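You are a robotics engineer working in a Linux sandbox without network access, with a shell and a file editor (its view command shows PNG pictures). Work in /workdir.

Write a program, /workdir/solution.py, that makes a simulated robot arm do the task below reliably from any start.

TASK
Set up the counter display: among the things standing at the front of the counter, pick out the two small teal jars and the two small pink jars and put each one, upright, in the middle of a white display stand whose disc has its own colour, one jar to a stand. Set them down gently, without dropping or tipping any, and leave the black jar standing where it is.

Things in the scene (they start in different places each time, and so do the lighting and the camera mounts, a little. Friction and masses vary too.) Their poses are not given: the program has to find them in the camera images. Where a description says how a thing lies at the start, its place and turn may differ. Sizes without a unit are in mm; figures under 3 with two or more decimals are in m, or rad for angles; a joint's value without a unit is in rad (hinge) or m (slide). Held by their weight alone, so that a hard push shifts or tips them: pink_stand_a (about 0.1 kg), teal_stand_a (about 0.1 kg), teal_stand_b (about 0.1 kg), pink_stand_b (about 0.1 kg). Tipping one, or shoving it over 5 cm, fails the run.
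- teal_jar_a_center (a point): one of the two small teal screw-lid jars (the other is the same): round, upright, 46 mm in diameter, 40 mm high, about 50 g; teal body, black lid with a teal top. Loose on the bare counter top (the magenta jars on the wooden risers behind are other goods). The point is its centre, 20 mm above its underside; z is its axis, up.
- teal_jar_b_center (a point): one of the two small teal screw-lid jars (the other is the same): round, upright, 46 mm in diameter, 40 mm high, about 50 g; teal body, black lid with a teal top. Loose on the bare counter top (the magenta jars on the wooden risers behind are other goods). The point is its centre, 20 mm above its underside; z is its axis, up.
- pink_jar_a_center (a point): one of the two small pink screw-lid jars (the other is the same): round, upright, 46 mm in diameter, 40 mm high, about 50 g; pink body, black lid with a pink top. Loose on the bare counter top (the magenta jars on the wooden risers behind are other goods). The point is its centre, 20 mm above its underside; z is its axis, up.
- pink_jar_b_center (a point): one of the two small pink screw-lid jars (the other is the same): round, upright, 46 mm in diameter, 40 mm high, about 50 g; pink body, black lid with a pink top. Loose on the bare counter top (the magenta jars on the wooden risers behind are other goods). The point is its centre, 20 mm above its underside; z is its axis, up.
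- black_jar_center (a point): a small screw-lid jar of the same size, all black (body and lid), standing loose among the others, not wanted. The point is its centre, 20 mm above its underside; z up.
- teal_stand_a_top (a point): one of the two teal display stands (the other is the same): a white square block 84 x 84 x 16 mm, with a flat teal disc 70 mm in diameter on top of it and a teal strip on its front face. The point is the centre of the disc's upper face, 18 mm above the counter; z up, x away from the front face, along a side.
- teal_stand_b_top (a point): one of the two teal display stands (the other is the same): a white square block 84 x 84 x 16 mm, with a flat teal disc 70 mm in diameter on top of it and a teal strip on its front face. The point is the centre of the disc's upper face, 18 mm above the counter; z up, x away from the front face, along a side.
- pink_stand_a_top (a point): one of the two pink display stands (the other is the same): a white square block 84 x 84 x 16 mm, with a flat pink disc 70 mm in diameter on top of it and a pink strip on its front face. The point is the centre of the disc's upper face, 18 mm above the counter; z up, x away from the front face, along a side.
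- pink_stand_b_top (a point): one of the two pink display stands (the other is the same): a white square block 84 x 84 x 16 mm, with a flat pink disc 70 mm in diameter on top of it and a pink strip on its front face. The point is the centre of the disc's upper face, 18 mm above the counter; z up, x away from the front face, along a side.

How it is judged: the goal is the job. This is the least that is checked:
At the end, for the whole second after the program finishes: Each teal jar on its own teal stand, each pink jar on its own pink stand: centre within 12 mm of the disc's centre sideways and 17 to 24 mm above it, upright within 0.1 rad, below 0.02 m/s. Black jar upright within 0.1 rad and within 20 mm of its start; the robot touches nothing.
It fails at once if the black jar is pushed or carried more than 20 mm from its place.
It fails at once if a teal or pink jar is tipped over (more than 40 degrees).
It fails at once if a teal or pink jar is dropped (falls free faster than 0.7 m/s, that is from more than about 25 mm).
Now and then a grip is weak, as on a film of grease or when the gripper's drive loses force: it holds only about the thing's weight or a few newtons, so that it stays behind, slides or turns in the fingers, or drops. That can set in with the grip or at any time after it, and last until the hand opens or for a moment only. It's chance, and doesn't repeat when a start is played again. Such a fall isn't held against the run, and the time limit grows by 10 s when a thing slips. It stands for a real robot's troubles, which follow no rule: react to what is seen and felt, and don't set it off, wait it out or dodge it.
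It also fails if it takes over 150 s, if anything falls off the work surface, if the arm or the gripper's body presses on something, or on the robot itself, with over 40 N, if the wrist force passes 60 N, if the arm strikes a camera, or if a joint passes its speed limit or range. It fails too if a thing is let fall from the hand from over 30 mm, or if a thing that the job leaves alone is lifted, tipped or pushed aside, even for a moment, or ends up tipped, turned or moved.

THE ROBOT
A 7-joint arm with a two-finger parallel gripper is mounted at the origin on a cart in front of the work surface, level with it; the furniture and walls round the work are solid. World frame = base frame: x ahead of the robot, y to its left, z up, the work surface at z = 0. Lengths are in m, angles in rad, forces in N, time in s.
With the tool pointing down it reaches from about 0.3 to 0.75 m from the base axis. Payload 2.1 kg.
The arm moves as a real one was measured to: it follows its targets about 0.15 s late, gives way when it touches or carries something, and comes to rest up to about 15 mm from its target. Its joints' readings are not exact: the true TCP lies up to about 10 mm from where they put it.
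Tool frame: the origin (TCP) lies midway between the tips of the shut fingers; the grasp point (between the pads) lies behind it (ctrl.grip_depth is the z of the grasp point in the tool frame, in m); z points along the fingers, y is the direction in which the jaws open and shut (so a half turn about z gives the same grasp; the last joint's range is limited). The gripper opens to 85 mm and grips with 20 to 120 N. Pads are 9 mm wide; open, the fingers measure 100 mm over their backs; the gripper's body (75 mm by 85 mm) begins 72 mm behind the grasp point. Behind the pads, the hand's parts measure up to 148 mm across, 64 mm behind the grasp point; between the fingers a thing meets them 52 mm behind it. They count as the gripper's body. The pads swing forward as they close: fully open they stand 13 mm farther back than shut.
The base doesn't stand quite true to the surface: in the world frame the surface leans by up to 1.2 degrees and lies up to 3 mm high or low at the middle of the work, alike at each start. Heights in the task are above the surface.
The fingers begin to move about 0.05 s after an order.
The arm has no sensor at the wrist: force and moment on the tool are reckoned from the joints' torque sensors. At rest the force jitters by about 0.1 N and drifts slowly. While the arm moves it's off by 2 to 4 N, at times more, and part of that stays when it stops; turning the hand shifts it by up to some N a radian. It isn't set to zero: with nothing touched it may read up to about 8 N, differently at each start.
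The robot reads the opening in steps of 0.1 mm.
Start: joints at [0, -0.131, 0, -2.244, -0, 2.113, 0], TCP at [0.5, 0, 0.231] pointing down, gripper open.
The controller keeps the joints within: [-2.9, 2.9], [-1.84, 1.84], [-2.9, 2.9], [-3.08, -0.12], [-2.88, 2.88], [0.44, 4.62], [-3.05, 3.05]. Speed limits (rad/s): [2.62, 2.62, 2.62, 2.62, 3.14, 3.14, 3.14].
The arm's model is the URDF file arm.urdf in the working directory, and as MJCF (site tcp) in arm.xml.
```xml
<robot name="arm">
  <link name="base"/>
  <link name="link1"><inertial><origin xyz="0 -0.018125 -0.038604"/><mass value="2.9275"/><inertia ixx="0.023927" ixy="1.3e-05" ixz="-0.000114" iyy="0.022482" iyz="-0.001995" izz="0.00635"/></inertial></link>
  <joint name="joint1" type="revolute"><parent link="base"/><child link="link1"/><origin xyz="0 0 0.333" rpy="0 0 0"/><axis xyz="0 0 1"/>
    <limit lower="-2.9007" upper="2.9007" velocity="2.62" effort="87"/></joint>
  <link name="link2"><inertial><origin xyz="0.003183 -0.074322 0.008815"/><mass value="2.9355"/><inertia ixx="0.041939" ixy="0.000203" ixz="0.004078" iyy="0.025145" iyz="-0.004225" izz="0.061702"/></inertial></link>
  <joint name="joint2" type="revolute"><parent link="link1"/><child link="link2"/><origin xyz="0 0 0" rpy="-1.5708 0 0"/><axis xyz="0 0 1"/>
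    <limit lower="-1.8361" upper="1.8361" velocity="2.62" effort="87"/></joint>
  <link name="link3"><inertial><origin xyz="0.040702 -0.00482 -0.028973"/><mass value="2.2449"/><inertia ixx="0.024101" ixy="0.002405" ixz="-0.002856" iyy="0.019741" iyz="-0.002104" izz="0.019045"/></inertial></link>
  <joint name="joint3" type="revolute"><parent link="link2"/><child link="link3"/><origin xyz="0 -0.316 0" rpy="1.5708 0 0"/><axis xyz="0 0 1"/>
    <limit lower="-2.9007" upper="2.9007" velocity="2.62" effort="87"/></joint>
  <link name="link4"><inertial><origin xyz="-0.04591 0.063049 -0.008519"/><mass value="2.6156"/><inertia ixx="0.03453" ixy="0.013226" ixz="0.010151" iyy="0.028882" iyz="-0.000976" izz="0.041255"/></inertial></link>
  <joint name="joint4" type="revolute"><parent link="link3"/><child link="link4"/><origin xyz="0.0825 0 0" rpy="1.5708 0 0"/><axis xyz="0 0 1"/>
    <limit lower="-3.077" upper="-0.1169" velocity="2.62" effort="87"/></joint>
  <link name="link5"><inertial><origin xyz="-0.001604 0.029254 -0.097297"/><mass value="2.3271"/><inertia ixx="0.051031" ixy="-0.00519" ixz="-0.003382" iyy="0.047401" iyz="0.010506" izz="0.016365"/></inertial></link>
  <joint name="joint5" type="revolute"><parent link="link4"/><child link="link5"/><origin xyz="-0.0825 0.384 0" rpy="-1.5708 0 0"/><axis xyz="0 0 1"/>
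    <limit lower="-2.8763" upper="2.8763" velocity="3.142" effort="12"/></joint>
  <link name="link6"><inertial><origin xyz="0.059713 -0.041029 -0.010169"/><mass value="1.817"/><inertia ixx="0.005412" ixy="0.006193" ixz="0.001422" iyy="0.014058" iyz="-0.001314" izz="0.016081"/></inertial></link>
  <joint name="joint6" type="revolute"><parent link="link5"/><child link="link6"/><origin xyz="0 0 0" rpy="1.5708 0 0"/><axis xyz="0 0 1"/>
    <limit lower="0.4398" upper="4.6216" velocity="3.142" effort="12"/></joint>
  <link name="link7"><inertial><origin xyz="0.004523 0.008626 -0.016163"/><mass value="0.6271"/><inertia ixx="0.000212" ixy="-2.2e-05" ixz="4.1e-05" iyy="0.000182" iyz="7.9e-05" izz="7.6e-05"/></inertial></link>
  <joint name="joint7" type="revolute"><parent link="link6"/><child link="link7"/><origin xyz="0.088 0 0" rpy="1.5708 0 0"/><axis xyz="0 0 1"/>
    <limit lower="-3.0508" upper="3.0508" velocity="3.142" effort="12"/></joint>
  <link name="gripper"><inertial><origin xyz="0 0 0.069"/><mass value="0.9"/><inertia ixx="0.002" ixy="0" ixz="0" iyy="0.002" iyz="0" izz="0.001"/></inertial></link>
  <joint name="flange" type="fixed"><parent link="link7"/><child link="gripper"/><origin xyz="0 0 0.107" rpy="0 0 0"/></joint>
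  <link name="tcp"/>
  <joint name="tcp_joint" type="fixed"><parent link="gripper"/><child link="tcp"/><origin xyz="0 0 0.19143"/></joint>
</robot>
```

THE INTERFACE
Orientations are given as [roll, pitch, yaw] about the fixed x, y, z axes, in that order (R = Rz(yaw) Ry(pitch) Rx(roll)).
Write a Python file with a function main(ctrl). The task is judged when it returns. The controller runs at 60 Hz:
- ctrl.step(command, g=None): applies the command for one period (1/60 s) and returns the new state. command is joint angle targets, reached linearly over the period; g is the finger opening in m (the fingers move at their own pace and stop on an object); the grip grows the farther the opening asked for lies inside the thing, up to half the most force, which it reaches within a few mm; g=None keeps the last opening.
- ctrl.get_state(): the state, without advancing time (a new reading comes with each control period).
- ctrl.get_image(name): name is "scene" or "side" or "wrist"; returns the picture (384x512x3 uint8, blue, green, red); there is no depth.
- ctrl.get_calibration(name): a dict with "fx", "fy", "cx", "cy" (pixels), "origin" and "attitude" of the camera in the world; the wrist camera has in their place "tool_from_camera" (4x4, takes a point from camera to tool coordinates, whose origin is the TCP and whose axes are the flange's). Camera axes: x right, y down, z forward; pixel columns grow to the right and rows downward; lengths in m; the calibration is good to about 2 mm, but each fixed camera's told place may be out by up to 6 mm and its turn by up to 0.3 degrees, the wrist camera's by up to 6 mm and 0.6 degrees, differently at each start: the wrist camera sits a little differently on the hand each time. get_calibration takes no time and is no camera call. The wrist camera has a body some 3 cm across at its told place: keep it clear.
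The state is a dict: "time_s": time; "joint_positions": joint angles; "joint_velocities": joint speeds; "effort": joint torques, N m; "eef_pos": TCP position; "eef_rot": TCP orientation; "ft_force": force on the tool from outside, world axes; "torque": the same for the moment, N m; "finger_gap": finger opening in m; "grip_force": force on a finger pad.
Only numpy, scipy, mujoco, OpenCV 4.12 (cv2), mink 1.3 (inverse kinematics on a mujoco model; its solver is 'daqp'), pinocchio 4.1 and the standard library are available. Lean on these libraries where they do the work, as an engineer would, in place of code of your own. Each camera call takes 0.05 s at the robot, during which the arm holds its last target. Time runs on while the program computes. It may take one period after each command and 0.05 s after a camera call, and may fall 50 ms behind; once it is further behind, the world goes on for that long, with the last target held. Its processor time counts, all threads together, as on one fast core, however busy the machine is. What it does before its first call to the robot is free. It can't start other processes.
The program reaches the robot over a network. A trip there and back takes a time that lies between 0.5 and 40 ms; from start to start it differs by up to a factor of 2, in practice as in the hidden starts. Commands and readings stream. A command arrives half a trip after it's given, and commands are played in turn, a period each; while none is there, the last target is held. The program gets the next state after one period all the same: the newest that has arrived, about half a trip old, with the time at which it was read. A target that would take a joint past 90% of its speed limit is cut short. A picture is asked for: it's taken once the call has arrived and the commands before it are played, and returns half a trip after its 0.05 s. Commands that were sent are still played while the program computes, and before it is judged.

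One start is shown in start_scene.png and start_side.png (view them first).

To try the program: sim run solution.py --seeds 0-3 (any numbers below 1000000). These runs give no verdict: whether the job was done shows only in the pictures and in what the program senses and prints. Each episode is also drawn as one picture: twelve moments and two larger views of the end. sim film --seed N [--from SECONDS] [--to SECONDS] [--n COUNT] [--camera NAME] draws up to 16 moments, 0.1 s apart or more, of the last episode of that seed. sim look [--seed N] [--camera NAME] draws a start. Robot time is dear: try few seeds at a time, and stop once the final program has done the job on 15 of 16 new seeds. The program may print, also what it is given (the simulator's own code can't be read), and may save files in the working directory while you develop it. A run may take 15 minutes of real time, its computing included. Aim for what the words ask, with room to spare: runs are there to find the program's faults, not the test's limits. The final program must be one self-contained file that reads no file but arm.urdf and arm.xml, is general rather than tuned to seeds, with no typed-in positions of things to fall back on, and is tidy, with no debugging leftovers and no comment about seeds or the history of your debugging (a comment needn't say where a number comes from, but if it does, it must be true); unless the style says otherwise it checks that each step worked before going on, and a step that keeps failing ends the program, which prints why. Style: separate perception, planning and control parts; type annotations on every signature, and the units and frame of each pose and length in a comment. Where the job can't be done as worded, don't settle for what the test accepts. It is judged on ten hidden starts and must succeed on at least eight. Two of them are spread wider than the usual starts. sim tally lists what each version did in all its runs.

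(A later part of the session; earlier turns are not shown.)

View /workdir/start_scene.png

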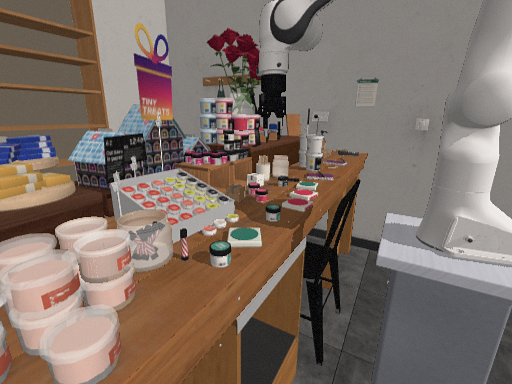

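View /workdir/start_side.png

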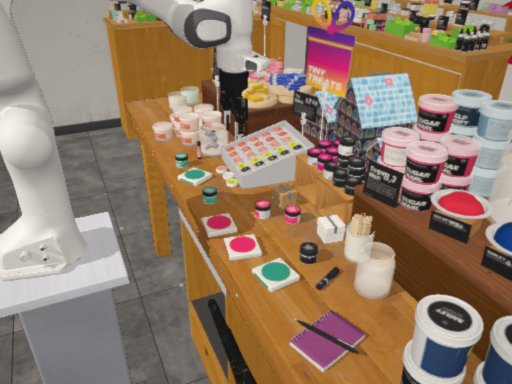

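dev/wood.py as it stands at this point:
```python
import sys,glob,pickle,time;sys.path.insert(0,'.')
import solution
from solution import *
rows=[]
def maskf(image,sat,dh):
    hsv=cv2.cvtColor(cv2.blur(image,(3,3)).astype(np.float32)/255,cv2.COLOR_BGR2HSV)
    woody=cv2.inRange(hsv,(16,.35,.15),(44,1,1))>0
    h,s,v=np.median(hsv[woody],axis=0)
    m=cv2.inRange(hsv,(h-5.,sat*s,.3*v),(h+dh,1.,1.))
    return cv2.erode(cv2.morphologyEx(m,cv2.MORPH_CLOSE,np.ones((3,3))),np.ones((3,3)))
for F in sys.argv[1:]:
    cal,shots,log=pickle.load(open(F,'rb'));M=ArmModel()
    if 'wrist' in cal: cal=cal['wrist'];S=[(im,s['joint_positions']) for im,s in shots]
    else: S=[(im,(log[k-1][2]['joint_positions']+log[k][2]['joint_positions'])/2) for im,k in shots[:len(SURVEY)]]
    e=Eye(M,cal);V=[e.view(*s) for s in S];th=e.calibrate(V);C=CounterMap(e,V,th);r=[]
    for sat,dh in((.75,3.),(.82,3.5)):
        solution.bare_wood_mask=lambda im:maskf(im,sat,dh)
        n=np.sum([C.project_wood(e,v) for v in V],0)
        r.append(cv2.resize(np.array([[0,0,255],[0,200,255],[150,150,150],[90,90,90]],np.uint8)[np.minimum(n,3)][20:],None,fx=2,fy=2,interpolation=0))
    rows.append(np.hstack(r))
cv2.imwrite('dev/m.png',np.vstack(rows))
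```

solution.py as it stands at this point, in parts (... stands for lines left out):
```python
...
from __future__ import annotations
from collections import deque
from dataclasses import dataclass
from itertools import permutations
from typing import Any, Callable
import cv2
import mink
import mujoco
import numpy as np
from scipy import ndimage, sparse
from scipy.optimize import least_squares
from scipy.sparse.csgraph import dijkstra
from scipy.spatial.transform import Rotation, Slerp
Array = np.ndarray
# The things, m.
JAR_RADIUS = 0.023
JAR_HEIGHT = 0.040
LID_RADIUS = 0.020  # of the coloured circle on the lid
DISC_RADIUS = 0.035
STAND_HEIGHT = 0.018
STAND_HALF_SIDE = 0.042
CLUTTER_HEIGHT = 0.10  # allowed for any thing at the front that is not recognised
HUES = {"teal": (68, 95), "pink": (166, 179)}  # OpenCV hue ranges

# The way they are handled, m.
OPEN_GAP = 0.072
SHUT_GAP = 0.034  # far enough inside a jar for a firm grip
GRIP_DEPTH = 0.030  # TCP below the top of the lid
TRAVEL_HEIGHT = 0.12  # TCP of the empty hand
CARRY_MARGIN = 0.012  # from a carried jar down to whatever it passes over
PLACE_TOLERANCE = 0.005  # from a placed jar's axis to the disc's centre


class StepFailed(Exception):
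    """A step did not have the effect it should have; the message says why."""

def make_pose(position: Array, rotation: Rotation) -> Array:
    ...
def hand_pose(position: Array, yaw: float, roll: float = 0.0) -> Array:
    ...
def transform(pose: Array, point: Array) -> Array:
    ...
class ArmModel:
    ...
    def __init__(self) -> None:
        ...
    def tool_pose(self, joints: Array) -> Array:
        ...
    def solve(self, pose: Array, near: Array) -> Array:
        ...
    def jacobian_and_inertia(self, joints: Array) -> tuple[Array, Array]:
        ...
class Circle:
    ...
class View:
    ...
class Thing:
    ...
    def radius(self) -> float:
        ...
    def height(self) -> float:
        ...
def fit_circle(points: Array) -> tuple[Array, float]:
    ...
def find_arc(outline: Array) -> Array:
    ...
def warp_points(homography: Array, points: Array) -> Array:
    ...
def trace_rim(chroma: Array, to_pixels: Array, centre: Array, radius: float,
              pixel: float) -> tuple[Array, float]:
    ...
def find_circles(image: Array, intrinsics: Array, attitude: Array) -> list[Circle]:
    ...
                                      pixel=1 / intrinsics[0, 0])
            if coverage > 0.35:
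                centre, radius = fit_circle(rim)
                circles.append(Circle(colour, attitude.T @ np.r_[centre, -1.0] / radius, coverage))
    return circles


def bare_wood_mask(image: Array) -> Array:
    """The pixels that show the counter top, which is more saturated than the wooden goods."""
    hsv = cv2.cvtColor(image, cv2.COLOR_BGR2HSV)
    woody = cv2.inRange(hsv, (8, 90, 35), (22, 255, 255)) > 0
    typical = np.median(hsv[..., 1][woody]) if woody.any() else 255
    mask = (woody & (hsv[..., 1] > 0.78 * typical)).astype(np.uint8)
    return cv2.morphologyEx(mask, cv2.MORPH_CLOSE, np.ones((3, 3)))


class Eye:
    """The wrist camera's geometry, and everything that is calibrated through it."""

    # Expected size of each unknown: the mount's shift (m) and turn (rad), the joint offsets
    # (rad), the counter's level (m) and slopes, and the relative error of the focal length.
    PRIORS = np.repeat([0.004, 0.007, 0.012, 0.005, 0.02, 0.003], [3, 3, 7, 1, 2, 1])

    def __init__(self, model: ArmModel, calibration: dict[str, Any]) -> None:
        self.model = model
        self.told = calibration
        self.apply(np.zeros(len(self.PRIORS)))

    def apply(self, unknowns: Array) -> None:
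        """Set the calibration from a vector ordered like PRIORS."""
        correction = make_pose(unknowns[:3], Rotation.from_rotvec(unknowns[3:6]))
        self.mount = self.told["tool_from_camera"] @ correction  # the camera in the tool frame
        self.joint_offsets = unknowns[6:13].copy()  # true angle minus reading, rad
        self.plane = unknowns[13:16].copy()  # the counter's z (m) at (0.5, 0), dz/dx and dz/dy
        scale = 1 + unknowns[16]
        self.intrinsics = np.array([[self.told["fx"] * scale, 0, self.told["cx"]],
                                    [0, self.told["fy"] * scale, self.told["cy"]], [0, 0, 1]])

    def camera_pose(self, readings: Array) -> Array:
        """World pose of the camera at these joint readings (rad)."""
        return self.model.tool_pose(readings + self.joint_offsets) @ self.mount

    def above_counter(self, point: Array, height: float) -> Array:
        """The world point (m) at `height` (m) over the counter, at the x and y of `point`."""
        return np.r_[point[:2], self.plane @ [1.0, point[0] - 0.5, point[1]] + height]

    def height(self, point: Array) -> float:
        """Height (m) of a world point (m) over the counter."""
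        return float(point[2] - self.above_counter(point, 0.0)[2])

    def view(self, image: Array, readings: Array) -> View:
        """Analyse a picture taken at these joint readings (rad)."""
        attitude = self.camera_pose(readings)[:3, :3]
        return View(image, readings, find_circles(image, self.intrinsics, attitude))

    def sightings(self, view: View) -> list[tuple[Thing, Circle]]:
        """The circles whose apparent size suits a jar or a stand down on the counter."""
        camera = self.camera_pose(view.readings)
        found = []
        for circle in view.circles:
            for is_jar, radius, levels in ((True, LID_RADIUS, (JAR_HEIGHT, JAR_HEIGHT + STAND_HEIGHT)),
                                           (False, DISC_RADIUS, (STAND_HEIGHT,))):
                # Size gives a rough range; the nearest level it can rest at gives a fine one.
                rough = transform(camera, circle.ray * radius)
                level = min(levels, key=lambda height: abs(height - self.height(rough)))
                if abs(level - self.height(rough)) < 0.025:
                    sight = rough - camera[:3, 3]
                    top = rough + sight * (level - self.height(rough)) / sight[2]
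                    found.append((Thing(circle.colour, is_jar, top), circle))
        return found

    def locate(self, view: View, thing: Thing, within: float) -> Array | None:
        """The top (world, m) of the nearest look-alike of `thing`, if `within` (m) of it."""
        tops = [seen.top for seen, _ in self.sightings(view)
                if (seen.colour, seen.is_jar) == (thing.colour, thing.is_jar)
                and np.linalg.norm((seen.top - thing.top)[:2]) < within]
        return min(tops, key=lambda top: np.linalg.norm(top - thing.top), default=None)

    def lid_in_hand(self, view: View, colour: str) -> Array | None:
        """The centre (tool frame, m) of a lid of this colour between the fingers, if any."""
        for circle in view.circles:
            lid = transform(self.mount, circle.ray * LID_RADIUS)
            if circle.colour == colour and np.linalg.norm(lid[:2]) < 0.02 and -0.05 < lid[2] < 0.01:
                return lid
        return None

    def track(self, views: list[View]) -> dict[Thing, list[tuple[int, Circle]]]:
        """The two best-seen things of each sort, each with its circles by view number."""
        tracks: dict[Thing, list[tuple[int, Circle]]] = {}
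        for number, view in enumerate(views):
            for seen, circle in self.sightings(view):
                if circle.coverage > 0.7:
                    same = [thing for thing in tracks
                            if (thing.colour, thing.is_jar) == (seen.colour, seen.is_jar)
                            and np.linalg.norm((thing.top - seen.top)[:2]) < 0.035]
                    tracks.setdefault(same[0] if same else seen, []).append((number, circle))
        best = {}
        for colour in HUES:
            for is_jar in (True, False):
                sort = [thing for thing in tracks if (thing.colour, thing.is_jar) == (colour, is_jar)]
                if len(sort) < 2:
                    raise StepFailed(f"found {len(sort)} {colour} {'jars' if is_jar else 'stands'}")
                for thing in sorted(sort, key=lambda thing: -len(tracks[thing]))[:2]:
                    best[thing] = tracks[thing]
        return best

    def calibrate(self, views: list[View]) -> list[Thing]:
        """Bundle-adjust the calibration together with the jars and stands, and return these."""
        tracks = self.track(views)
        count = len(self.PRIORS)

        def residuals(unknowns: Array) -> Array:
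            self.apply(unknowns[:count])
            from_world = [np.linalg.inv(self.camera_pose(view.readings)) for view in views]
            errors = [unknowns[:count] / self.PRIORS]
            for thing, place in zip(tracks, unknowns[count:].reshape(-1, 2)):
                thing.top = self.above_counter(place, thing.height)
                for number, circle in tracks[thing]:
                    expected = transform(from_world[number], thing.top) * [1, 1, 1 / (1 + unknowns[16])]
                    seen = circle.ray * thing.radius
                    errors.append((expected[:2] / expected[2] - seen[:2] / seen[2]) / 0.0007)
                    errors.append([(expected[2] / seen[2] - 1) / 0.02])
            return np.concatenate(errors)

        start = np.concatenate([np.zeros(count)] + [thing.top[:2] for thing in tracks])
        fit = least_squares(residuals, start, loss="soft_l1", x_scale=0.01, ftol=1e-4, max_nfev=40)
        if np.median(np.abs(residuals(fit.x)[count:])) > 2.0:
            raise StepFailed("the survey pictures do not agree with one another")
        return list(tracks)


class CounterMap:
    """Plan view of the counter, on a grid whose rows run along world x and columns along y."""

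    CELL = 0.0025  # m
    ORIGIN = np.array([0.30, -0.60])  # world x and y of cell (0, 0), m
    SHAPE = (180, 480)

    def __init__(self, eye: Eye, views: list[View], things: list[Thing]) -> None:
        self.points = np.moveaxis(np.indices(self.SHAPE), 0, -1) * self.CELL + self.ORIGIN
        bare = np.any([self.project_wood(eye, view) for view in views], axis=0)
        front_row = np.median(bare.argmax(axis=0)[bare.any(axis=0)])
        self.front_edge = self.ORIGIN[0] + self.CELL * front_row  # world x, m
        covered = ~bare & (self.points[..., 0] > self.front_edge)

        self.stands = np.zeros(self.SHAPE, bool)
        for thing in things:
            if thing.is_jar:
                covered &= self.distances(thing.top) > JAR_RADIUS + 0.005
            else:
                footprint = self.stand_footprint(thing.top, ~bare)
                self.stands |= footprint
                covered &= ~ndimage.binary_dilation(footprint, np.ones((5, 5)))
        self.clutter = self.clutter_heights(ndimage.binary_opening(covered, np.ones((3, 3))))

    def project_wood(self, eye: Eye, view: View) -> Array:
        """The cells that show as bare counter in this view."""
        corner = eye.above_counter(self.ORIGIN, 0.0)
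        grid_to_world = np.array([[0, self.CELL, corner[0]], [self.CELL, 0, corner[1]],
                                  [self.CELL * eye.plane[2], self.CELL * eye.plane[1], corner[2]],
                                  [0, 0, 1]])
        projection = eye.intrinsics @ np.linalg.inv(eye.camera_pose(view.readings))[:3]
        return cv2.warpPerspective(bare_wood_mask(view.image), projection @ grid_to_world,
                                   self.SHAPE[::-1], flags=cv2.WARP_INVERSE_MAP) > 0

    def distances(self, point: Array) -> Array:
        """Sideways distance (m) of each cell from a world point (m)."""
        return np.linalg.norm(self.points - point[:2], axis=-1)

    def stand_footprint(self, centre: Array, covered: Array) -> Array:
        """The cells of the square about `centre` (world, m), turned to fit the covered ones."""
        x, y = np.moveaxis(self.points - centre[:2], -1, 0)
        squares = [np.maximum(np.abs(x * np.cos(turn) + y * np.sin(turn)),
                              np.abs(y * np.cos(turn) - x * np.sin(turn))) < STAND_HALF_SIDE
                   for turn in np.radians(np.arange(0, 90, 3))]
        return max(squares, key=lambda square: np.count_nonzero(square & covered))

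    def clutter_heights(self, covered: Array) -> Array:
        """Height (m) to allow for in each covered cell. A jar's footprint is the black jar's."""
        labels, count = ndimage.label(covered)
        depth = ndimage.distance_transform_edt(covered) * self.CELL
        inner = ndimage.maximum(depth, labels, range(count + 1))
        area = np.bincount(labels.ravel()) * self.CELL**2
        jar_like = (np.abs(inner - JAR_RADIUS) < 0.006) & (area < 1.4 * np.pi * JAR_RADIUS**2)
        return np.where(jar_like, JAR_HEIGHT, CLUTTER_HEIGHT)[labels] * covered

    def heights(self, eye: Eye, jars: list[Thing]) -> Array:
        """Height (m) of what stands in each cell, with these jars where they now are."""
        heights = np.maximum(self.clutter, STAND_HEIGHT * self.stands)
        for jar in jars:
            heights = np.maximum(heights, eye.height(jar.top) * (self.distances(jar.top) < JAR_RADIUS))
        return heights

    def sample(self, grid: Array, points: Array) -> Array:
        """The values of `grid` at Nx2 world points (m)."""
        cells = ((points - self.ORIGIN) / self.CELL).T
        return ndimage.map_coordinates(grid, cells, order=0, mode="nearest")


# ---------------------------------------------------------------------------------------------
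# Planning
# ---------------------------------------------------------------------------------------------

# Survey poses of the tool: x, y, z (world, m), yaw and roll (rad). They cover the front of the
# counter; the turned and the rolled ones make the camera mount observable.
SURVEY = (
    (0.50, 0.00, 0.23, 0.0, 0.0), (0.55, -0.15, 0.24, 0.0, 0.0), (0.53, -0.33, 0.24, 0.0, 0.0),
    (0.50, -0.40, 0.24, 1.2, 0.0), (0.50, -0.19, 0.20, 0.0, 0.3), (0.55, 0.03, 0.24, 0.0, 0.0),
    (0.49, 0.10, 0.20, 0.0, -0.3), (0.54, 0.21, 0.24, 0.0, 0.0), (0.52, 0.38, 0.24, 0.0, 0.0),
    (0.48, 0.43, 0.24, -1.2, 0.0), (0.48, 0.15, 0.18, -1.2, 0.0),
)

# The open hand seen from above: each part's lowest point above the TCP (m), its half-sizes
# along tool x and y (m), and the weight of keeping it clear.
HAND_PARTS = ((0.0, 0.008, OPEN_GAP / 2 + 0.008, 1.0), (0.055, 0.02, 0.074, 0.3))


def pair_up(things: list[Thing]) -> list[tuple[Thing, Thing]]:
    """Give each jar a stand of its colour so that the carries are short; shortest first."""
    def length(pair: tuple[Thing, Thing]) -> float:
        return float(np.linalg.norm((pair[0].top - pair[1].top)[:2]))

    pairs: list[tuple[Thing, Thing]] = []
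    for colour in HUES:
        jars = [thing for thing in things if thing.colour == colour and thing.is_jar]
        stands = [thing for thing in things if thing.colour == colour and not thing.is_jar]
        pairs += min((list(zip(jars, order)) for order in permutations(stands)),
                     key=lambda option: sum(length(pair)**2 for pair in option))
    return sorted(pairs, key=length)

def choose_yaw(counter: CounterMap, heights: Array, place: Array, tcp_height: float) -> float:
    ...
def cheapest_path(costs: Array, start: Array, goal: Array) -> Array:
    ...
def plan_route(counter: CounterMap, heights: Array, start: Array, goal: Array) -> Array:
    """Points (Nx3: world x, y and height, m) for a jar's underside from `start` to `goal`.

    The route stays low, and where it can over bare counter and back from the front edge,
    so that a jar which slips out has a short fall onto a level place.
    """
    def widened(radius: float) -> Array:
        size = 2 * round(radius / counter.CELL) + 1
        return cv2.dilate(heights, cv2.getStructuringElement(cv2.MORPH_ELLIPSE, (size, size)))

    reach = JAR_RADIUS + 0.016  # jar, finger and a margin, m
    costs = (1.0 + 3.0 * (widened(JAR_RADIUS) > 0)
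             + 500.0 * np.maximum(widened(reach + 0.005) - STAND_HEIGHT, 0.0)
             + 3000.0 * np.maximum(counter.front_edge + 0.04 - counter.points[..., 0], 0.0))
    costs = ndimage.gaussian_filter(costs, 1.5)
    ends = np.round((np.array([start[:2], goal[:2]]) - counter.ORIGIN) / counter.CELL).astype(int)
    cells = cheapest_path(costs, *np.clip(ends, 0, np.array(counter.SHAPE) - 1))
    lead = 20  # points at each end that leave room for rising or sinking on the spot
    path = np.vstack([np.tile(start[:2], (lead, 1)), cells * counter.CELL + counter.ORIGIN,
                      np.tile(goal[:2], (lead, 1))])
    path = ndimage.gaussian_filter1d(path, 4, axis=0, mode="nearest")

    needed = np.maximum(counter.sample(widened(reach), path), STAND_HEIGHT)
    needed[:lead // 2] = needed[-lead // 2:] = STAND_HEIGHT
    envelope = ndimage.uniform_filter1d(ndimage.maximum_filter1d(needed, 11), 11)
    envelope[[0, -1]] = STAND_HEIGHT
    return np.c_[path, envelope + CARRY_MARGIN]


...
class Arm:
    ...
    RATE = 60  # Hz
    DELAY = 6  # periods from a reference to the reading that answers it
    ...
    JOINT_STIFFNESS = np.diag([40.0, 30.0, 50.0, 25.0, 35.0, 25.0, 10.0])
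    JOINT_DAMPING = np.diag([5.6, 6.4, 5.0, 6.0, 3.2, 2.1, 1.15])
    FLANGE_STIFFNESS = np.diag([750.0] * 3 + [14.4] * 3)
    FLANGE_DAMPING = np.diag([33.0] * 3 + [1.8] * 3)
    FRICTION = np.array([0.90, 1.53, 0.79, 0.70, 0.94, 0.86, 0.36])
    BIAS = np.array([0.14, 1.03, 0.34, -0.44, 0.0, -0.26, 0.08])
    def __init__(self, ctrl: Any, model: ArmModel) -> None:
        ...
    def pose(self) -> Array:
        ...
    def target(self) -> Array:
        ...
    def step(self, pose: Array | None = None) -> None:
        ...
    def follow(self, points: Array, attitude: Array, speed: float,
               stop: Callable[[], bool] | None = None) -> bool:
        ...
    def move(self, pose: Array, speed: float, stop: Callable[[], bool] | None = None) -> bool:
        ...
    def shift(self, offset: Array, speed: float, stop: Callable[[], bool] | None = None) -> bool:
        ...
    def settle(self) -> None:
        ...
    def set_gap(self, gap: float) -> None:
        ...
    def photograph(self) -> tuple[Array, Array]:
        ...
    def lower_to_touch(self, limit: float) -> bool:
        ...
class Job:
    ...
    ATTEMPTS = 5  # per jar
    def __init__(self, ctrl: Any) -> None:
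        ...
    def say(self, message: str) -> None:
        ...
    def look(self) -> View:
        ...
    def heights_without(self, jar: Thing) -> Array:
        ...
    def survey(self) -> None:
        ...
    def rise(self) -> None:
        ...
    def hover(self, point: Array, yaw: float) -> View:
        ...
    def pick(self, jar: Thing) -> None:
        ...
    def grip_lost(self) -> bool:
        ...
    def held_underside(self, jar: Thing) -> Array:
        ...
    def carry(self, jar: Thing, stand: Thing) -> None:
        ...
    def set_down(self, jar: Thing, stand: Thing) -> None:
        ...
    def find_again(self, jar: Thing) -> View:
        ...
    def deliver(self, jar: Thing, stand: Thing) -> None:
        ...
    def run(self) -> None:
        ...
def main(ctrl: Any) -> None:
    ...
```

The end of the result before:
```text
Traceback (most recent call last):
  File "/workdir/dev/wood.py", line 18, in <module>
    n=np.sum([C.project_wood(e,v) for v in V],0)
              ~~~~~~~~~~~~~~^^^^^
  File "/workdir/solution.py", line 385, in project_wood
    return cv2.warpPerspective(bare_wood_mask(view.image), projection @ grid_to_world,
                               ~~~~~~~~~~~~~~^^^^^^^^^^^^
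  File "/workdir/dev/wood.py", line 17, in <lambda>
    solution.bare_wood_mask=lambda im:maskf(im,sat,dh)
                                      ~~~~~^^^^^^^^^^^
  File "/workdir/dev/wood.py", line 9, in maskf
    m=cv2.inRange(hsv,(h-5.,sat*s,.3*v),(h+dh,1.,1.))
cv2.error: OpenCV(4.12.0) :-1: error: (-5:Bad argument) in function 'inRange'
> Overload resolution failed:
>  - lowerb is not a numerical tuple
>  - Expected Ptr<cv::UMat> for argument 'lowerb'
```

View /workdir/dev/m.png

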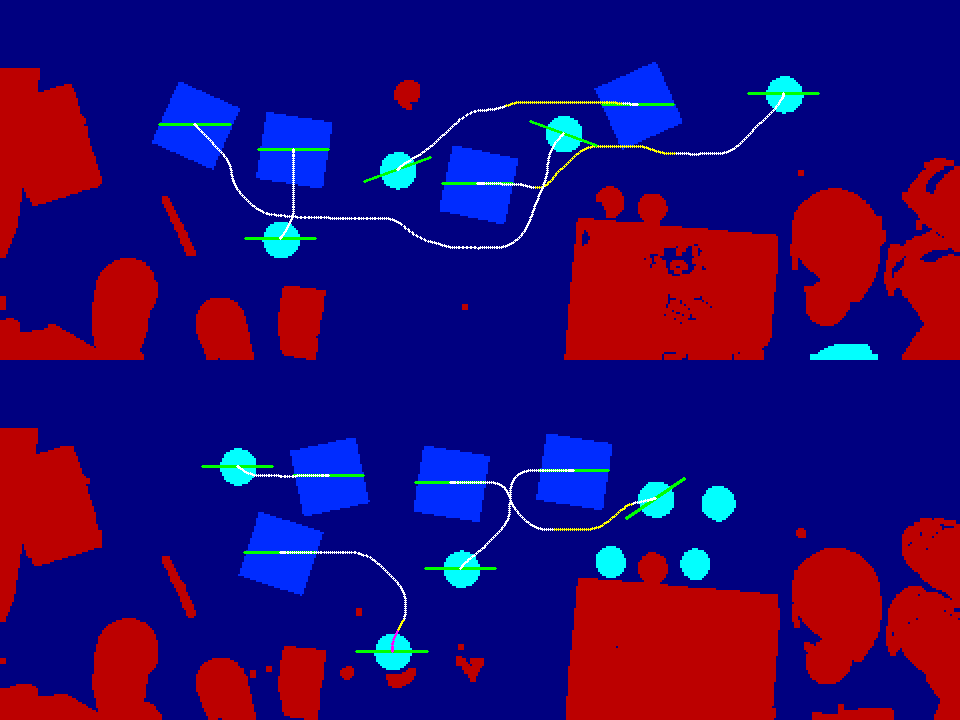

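```bash
cd /workdir; sed -i 's/np.median(hsv\[woody\],axis=0)/np.median(hsv[woody],axis=0).tolist()/' dev/wood.py; python3 dev/wood.py dev/r_* dev/p2_*
```

View /workdir/dev/m.png

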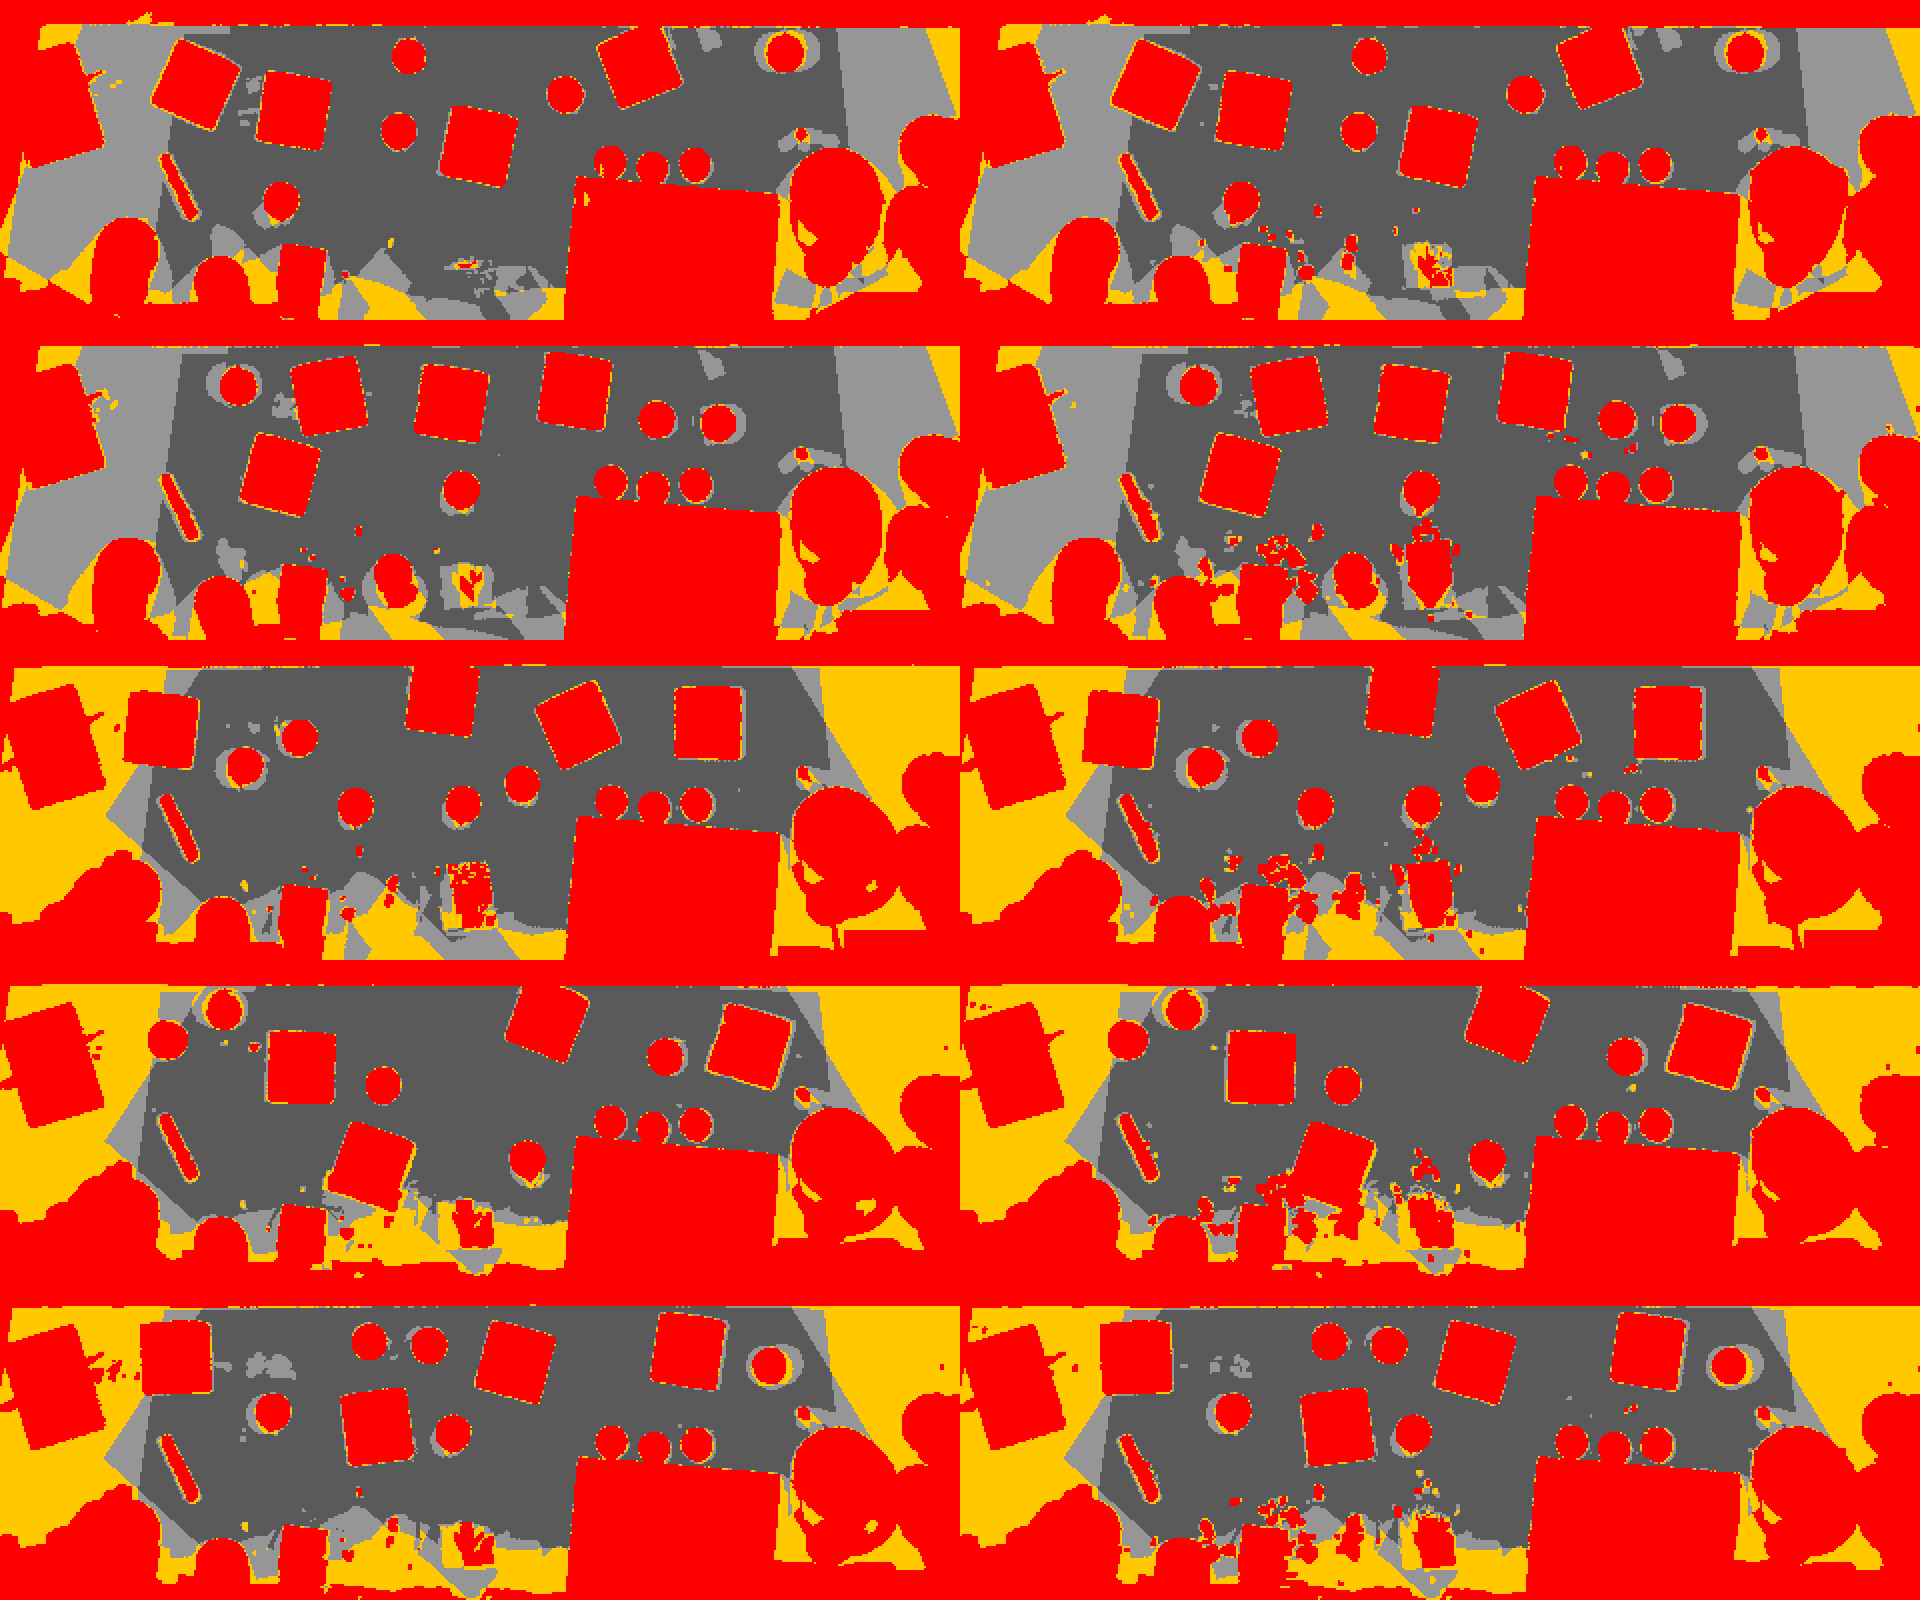

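```bash
cd /workdir; python3 - <<'E'
import pickle,glob,numpy as np,cv2
rows=[]
for f in sorted(glob.glob('dev/r_*'))+sorted(glob.glob('dev/p2_*'))[1:]:
    cal,shots,log=pickle.load(open(f,'rb'));im=shots[5][0]
    hsv=cv2.cvtColor(cv2.blur(im,(3,3)).astype(np.float32)/255,cv2.COLOR_BGR2HSV)
    h,s,v=np.median(hsv[cv2.inRange(hsv,(16,.35,.15),(44,1,1))>0],axis=0);print(h,s,v)
    c=lambda a:cv2.applyColorMap(np.clip(a*128+128,0,255).astype(np.uint8),cv2.COLORMAP_JET)
    rows.append(np.hstack([im,c((hsv[...,0]-h)/8),c((hsv[...,1]/s-1)/.4),c(((hsv[...,0]-h)/3+(1-hsv[...,1]/s)/.2)/2)])[100:])
cv2.imwrite('dev/m.png',np.vstack(rows))
E
```

View /workdir/dev/m.png

```text
29.016384 0.6302519 0.6901961
29.999987 0.608187 0.654902
30.923073 0.63194436 0.7882353
29.999989 0.6195651 0.7058824
```

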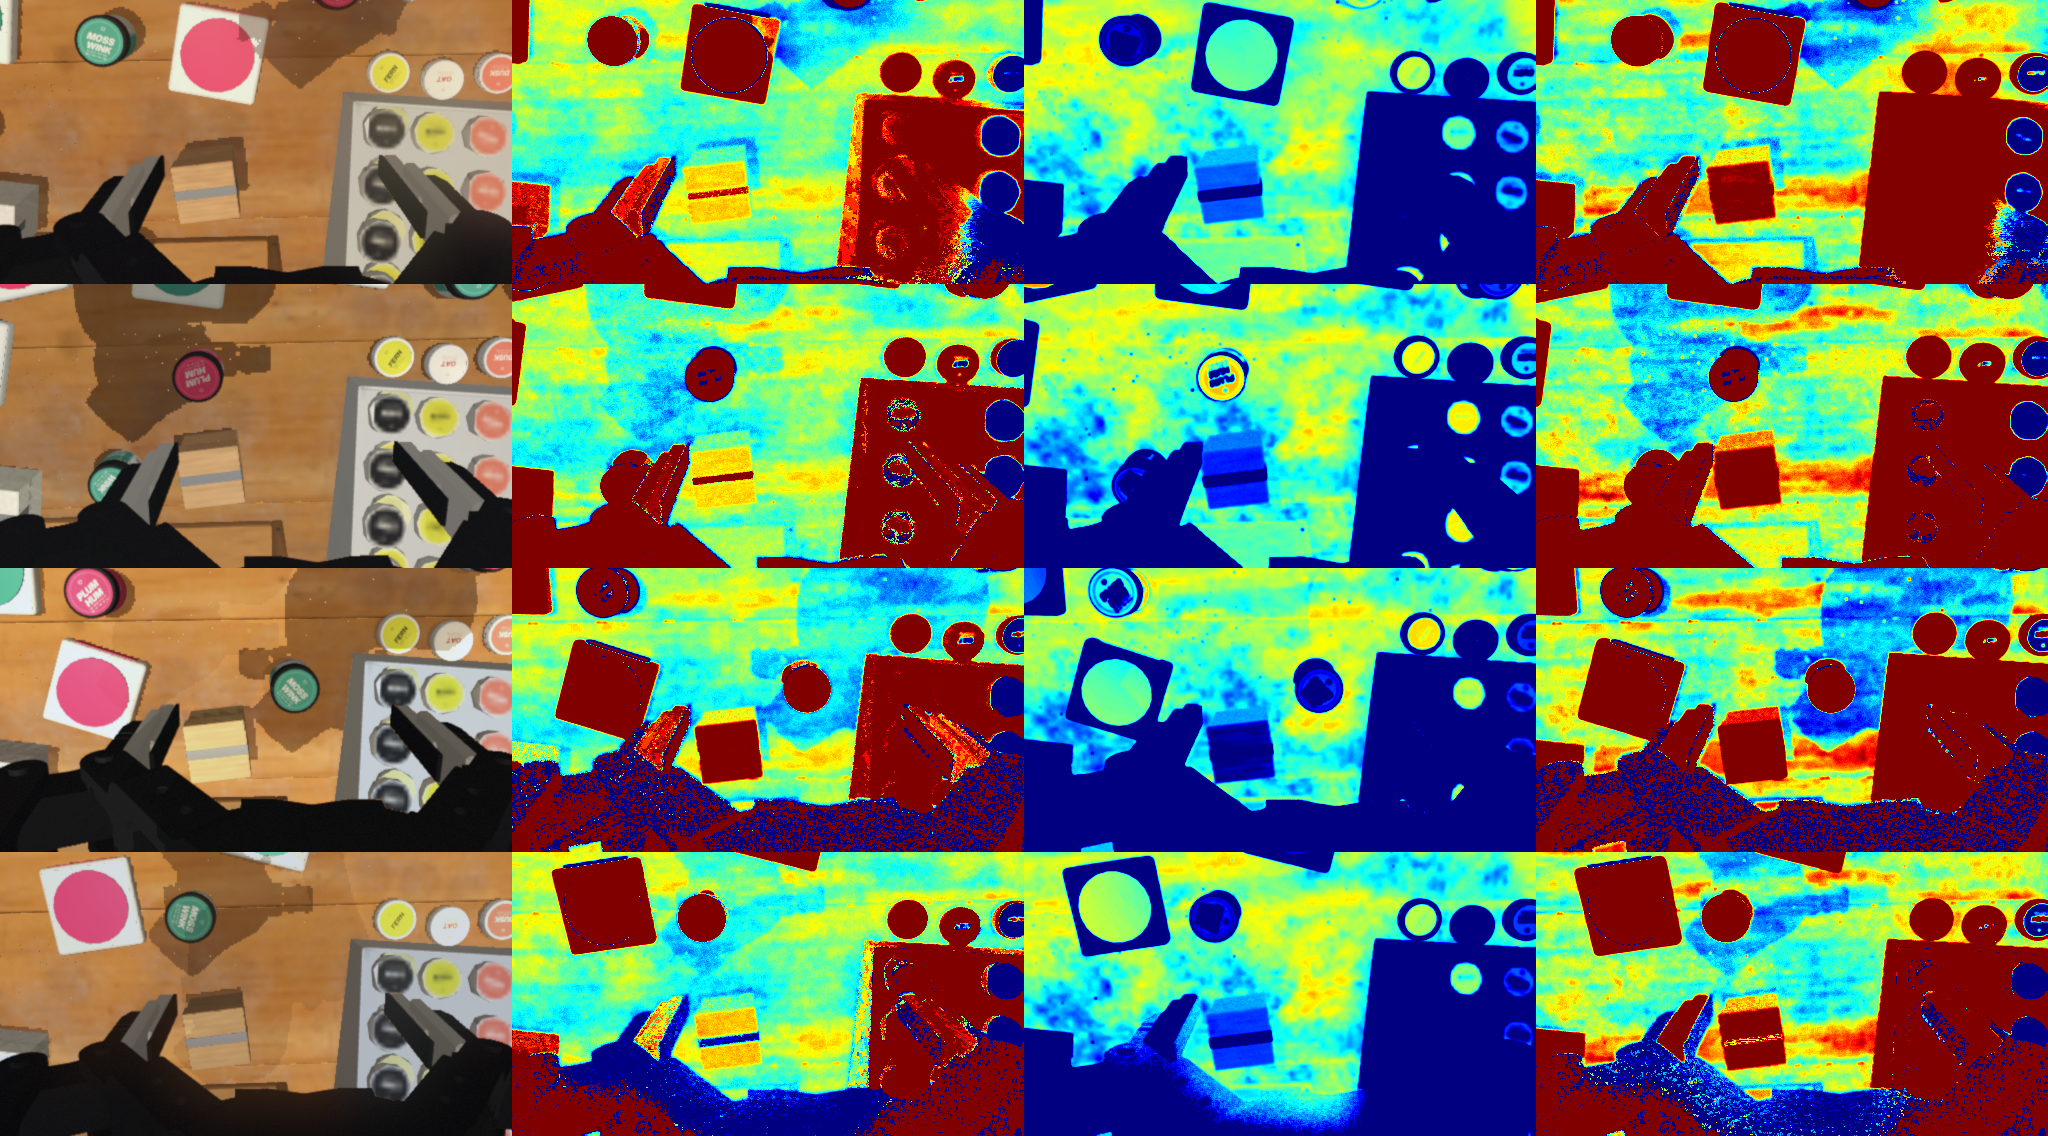

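```bash
cd /workdir; python3 - <<'E'
s=open('solution.py').read()
def cut(a,b,new):
    global s
    i=s.index(a);j=s.index(b,i) if b else len(s);s=s[:i]+new+s[j:]
def rep(a,b):
    global s
    assert a in s,a
    s=s.replace(a,b)
rep("CLUTTER_HEIGHT = 0.10  # allowed for any thing at the front that is not recognised\n","")
rep("CARRY_MARGIN = 0.012  # from a carried jar down to whatever it passes over","CARRY_MARGIN = 0.031  # under a carried jar: it clears things even if it slides to the fingertips")
rep("(166, 179)","(166, 178)")
cut("def bare_wood_mask","class Eye",'''def bare_wood_mask(image: Array) -> Array:
    """The pixels (0 or 1) that show the counter top; wooden goods are paler and yellower."""
    hsv = cv2.cvtColor(cv2.blur(image, (3, 3)).astype(np.float32) / 255, cv2.COLOR_BGR2HSV)
    woody = cv2.inRange(hsv, (16, 0.35, 0.15), (44, 1, 1)) > 0
    if not woody.any():
        return np.zeros(woody.shape, np.uint8)
    hue, saturation, value = np.median(hsv[woody], axis=0)
    yellower = hsv[..., 0] - hue  # degrees
    paler = 1 - hsv[..., 1] / saturation
    mask = ((yellower > -6) & (paler < 0.33) & (yellower / 3 + paler / 0.2 < 1.7)
            & (hsv[..., 2] > 0.3 * value))
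    return cv2.morphologyEx(mask.astype(np.uint8), cv2.MORPH_CLOSE, np.ones((3, 3)))


''')
rep('''    def above_counter(self''','''    def projection(self, view: View) -> Array:
        """The 3x4 matrix that takes (world x, y, height, 1), in m, to the pixels of a view."""
        to_world = np.eye(4)
        to_world[2] = [*self.plane[1:], 1.0, self.above_counter(np.zeros(2), 0.0)[2]]
        return self.intrinsics @ np.linalg.inv(self.camera_pose(view.readings))[:3] @ to_world

    def above_counter(self''')
cut("class CounterMap","    def sample(self",'''class CounterMap:
    """Plan view of the counter, on a grid whose rows run along world x and columns along y.

    Whatever is not a wanted jar or a stand, the black jar included, is clutter. Its height is
    bounded by space carving: a point is free if some view sees past it to a known surface.
    """

    CELL = 0.0025  # m
    ORIGIN = np.array([0.30, -0.60])  # world x and y of cell (0, 0), m
    SHAPE = (180, 480)
    LAYER = 0.01  # m
    LAYERS = 10

    def __init__(self, eye: Eye, views: list[View], things: list[Thing]) -> None:
        self.points = np.moveaxis(np.indices(self.SHAPE), 0, -1) * self.CELL + self.ORIGIN
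        projections = [eye.projection(view) for view in views]
        masks = [bare_wood_mask(view.image) for view in views]
        bare = self.seen_through(masks, projections, 0.0)
        front_row = np.median(bare.argmax(axis=0)[bare.any(axis=0)])
        self.front_edge = self.ORIGIN[0] + self.CELL * front_row  # world x, m

        self.stands = np.zeros(self.SHAPE, bool)
        known = [(self.points[..., 0] <= self.front_edge, 0.0)]
        for thing in things:
            if thing.is_jar:
                footprint = self.distances(thing.top) < JAR_RADIUS
            else:
                footprint = self.stand_footprint(thing.top, ~bare)
                self.stands |= footprint
            known.append((footprint, thing.height))
        for footprint, height in known:
            self.paint(masks, projections, footprint, height)
        self.clutter = self.carve([cv2.erode(mask, np.ones((3, 3))) for mask in masks], projections)

    def layer_to_pixels(self, projection: Array, height: float) -> Array:
        """The homography from (column, row) of the grid at `height` (m) to a view's pixels."""
        return projection @ [[0, self.CELL, self.ORIGIN[0]], [self.CELL, 0, self.ORIGIN[1]],
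                             [0, 0, height], [0, 0, 1]]

    def seen_through(self, masks: list[Array], projections: list[Array], height: float) -> Array:
        """The cells at `height` (m) that fall inside the mask of at least one view."""
        return np.any([cv2.warpPerspective(mask, self.layer_to_pixels(projection, height),
                                           self.SHAPE[::-1], flags=cv2.WARP_INVERSE_MAP)
                       for mask, projection in zip(masks, projections)], axis=0)

    def paint(self, masks: list[Array], projections: list[Array], footprint: Array,
              height: float) -> None:
        """Add to each view's mask the outline of a convex prism, `height` (m) tall."""
        widened = cv2.dilate(footprint.astype(np.uint8), np.ones((3, 3)))
        corners = cv2.convexHull(cv2.findNonZero(widened))[:, 0]
        for mask, projection in zip(masks, projections):
            ends = [self.layer_to_pixels(projection, level) for level in (0.0, height)]
            pixels = np.vstack([np.c_[corners, np.ones(len(corners))] @ end.T for end in ends])
            if pixels[:, 2].min() > 0.01:
                outline = np.round(pixels[:, :2] / pixels[:, 2:]).astype(np.int32)
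                cv2.fillConvexPoly(mask, cv2.convexHull(outline), 1)

    def carve(self, masks: list[Array], projections: list[Array]) -> Array:
        """The height (m) up to which each cell may be taken."""
        heights = np.zeros(self.SHAPE)
        for layer in range(self.LAYERS):
            level = layer * self.LAYER
            taken = ndimage.binary_opening(~self.seen_through(masks, projections, level), np.ones((2, 2)))
            if level > JAR_HEIGHT:  # high up, what is unseen counts only if something bears it
                taken &= heights > level - self.LAYER / 2
            heights[taken] = level + self.LAYER
        return heights * (self.points[..., 0] > self.front_edge)

    def distances(self, point: Array) -> Array:
        """Sideways distance (m) of each cell from a world point (m)."""
        return np.linalg.norm(self.points - point[:2], axis=-1)

    def stand_footprint(self, centre: Array, covered: Array) -> Array:
        """The cells of the square about `centre` (world, m), turned to fit the covered ones."""
        x, y = np.moveaxis(self.points - centre[:2], -1, 0)
        squares = [np.maximum(np.abs(x * np.cos(turn) + y * np.sin(turn)),
                              np.abs(y * np.cos(turn) - x * np.sin(turn))) < STAND_HALF_SIDE
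                   for turn in np.radians(np.arange(0, 90, 3))]
        return max(squares, key=lambda square: np.count_nonzero(square & covered))

    def heights(self, eye: Eye, jars: list[Thing]) -> Array:
        """Height (m) of what stands in each cell, with these jars where they now are."""
        heights = np.maximum(self.clutter, STAND_HEIGHT * self.stands)
        for jar in jars:
            heights = np.maximum(heights, eye.height(jar.top) * (self.distances(jar.top) < JAR_RADIUS))
        return heights

    def widen(self, heights: Array, radius: float) -> Array:
        """The greatest of `heights` within `radius` (m) of each cell."""
        size = 2 * round(radius / self.CELL) + 1
        return cv2.dilate(heights, cv2.getStructuringElement(cv2.MORPH_ELLIPSE, (size, size)))

''')
cut("    def widened(radius","    reach = JAR_RADIUS","")
rep("widened(JAR_RADIUS)","counter.widen(heights, JAR_RADIUS)");rep("widened(reach + 0.005)","counter.widen(heights, reach + 0.005)")
cut("    lead = 20","# ------",'''    path = np.vstack([np.tile(start[:2], (8, 1)), cells * counter.CELL + counter.ORIGIN,
                      np.tile(goal[:2], (8, 1))])
    path = ndimage.gaussian_filter1d(path, 4, axis=0, mode="nearest")
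    beneath = counter.sample(counter.widen(heights, reach), path)
    envelope = ndimage.uniform_filter1d(ndimage.maximum_filter1d(beneath, 15), 15)
    return np.c_[path, envelope + CARRY_MARGIN]


''')
rep("(0.55, -0.15, 0.24","(0.58, -0.15, 0.24");rep("(0.55, 0.03, 0.24","(0.58, 0.03, 0.24")
open('solution.py','w').write(s)
E
sed -i 's/p\[2\]<.032/p[2]<.05/; s/p\[2\]<.075/p[2]<.09/' dev/off.py; python3 dev/off.py dev/r_* dev/p2_*
```

View /workdir/dev/m.png

```text
dev/r_222443987.pkl off [ -0.1   2.7   0.1  -2.6  20.1 -14.4   5.9] plane [-3.   4.2  7.9] mount [-2.1 -4.  -0.1] f 422.0
t [119.6 278.5 174.2  99.2] 0.3825
dev/r_222449310.pkl off [ -0.1   5.7   1.7  -1.   20.3 -14.2   4.9] plane [-4.2  4.1  7.6] mount [-3.2  2.4  0.7] f 422.2
t [119.6 324.7 173.1  99.1] 0.3825
dev/p2_1799222111571.pkl off [ -0.    3.2   2.9  -4.   20.6 -12.3   4. ] plane [-3.8  6.3  4.8] mount [-0.   1.6  2.5] f 422.8
t [127.3 321.4 184.3 106.5] 0.3825
dev/p2_1799222111677.pkl off [ -0.1   3.5   0.6  -4.6  20.4 -11.6  -1. ] plane [-4.3  4.1  7.8] mount [ 4.5  1.3 -3.5] f 422.3
t [124.4 292.6 170.9  97. ] 0.3825
dev/p2_1799222111766.pkl off [ -0.1   5.7   3.4  -1.2  20.5 -13.4   6.8] plane [-4.1  0.3  5.8] mount [ 1.6 -0.1 -5.5] f 421.9
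t [120.9 366.5 177.3 108.9] 0.3825
```

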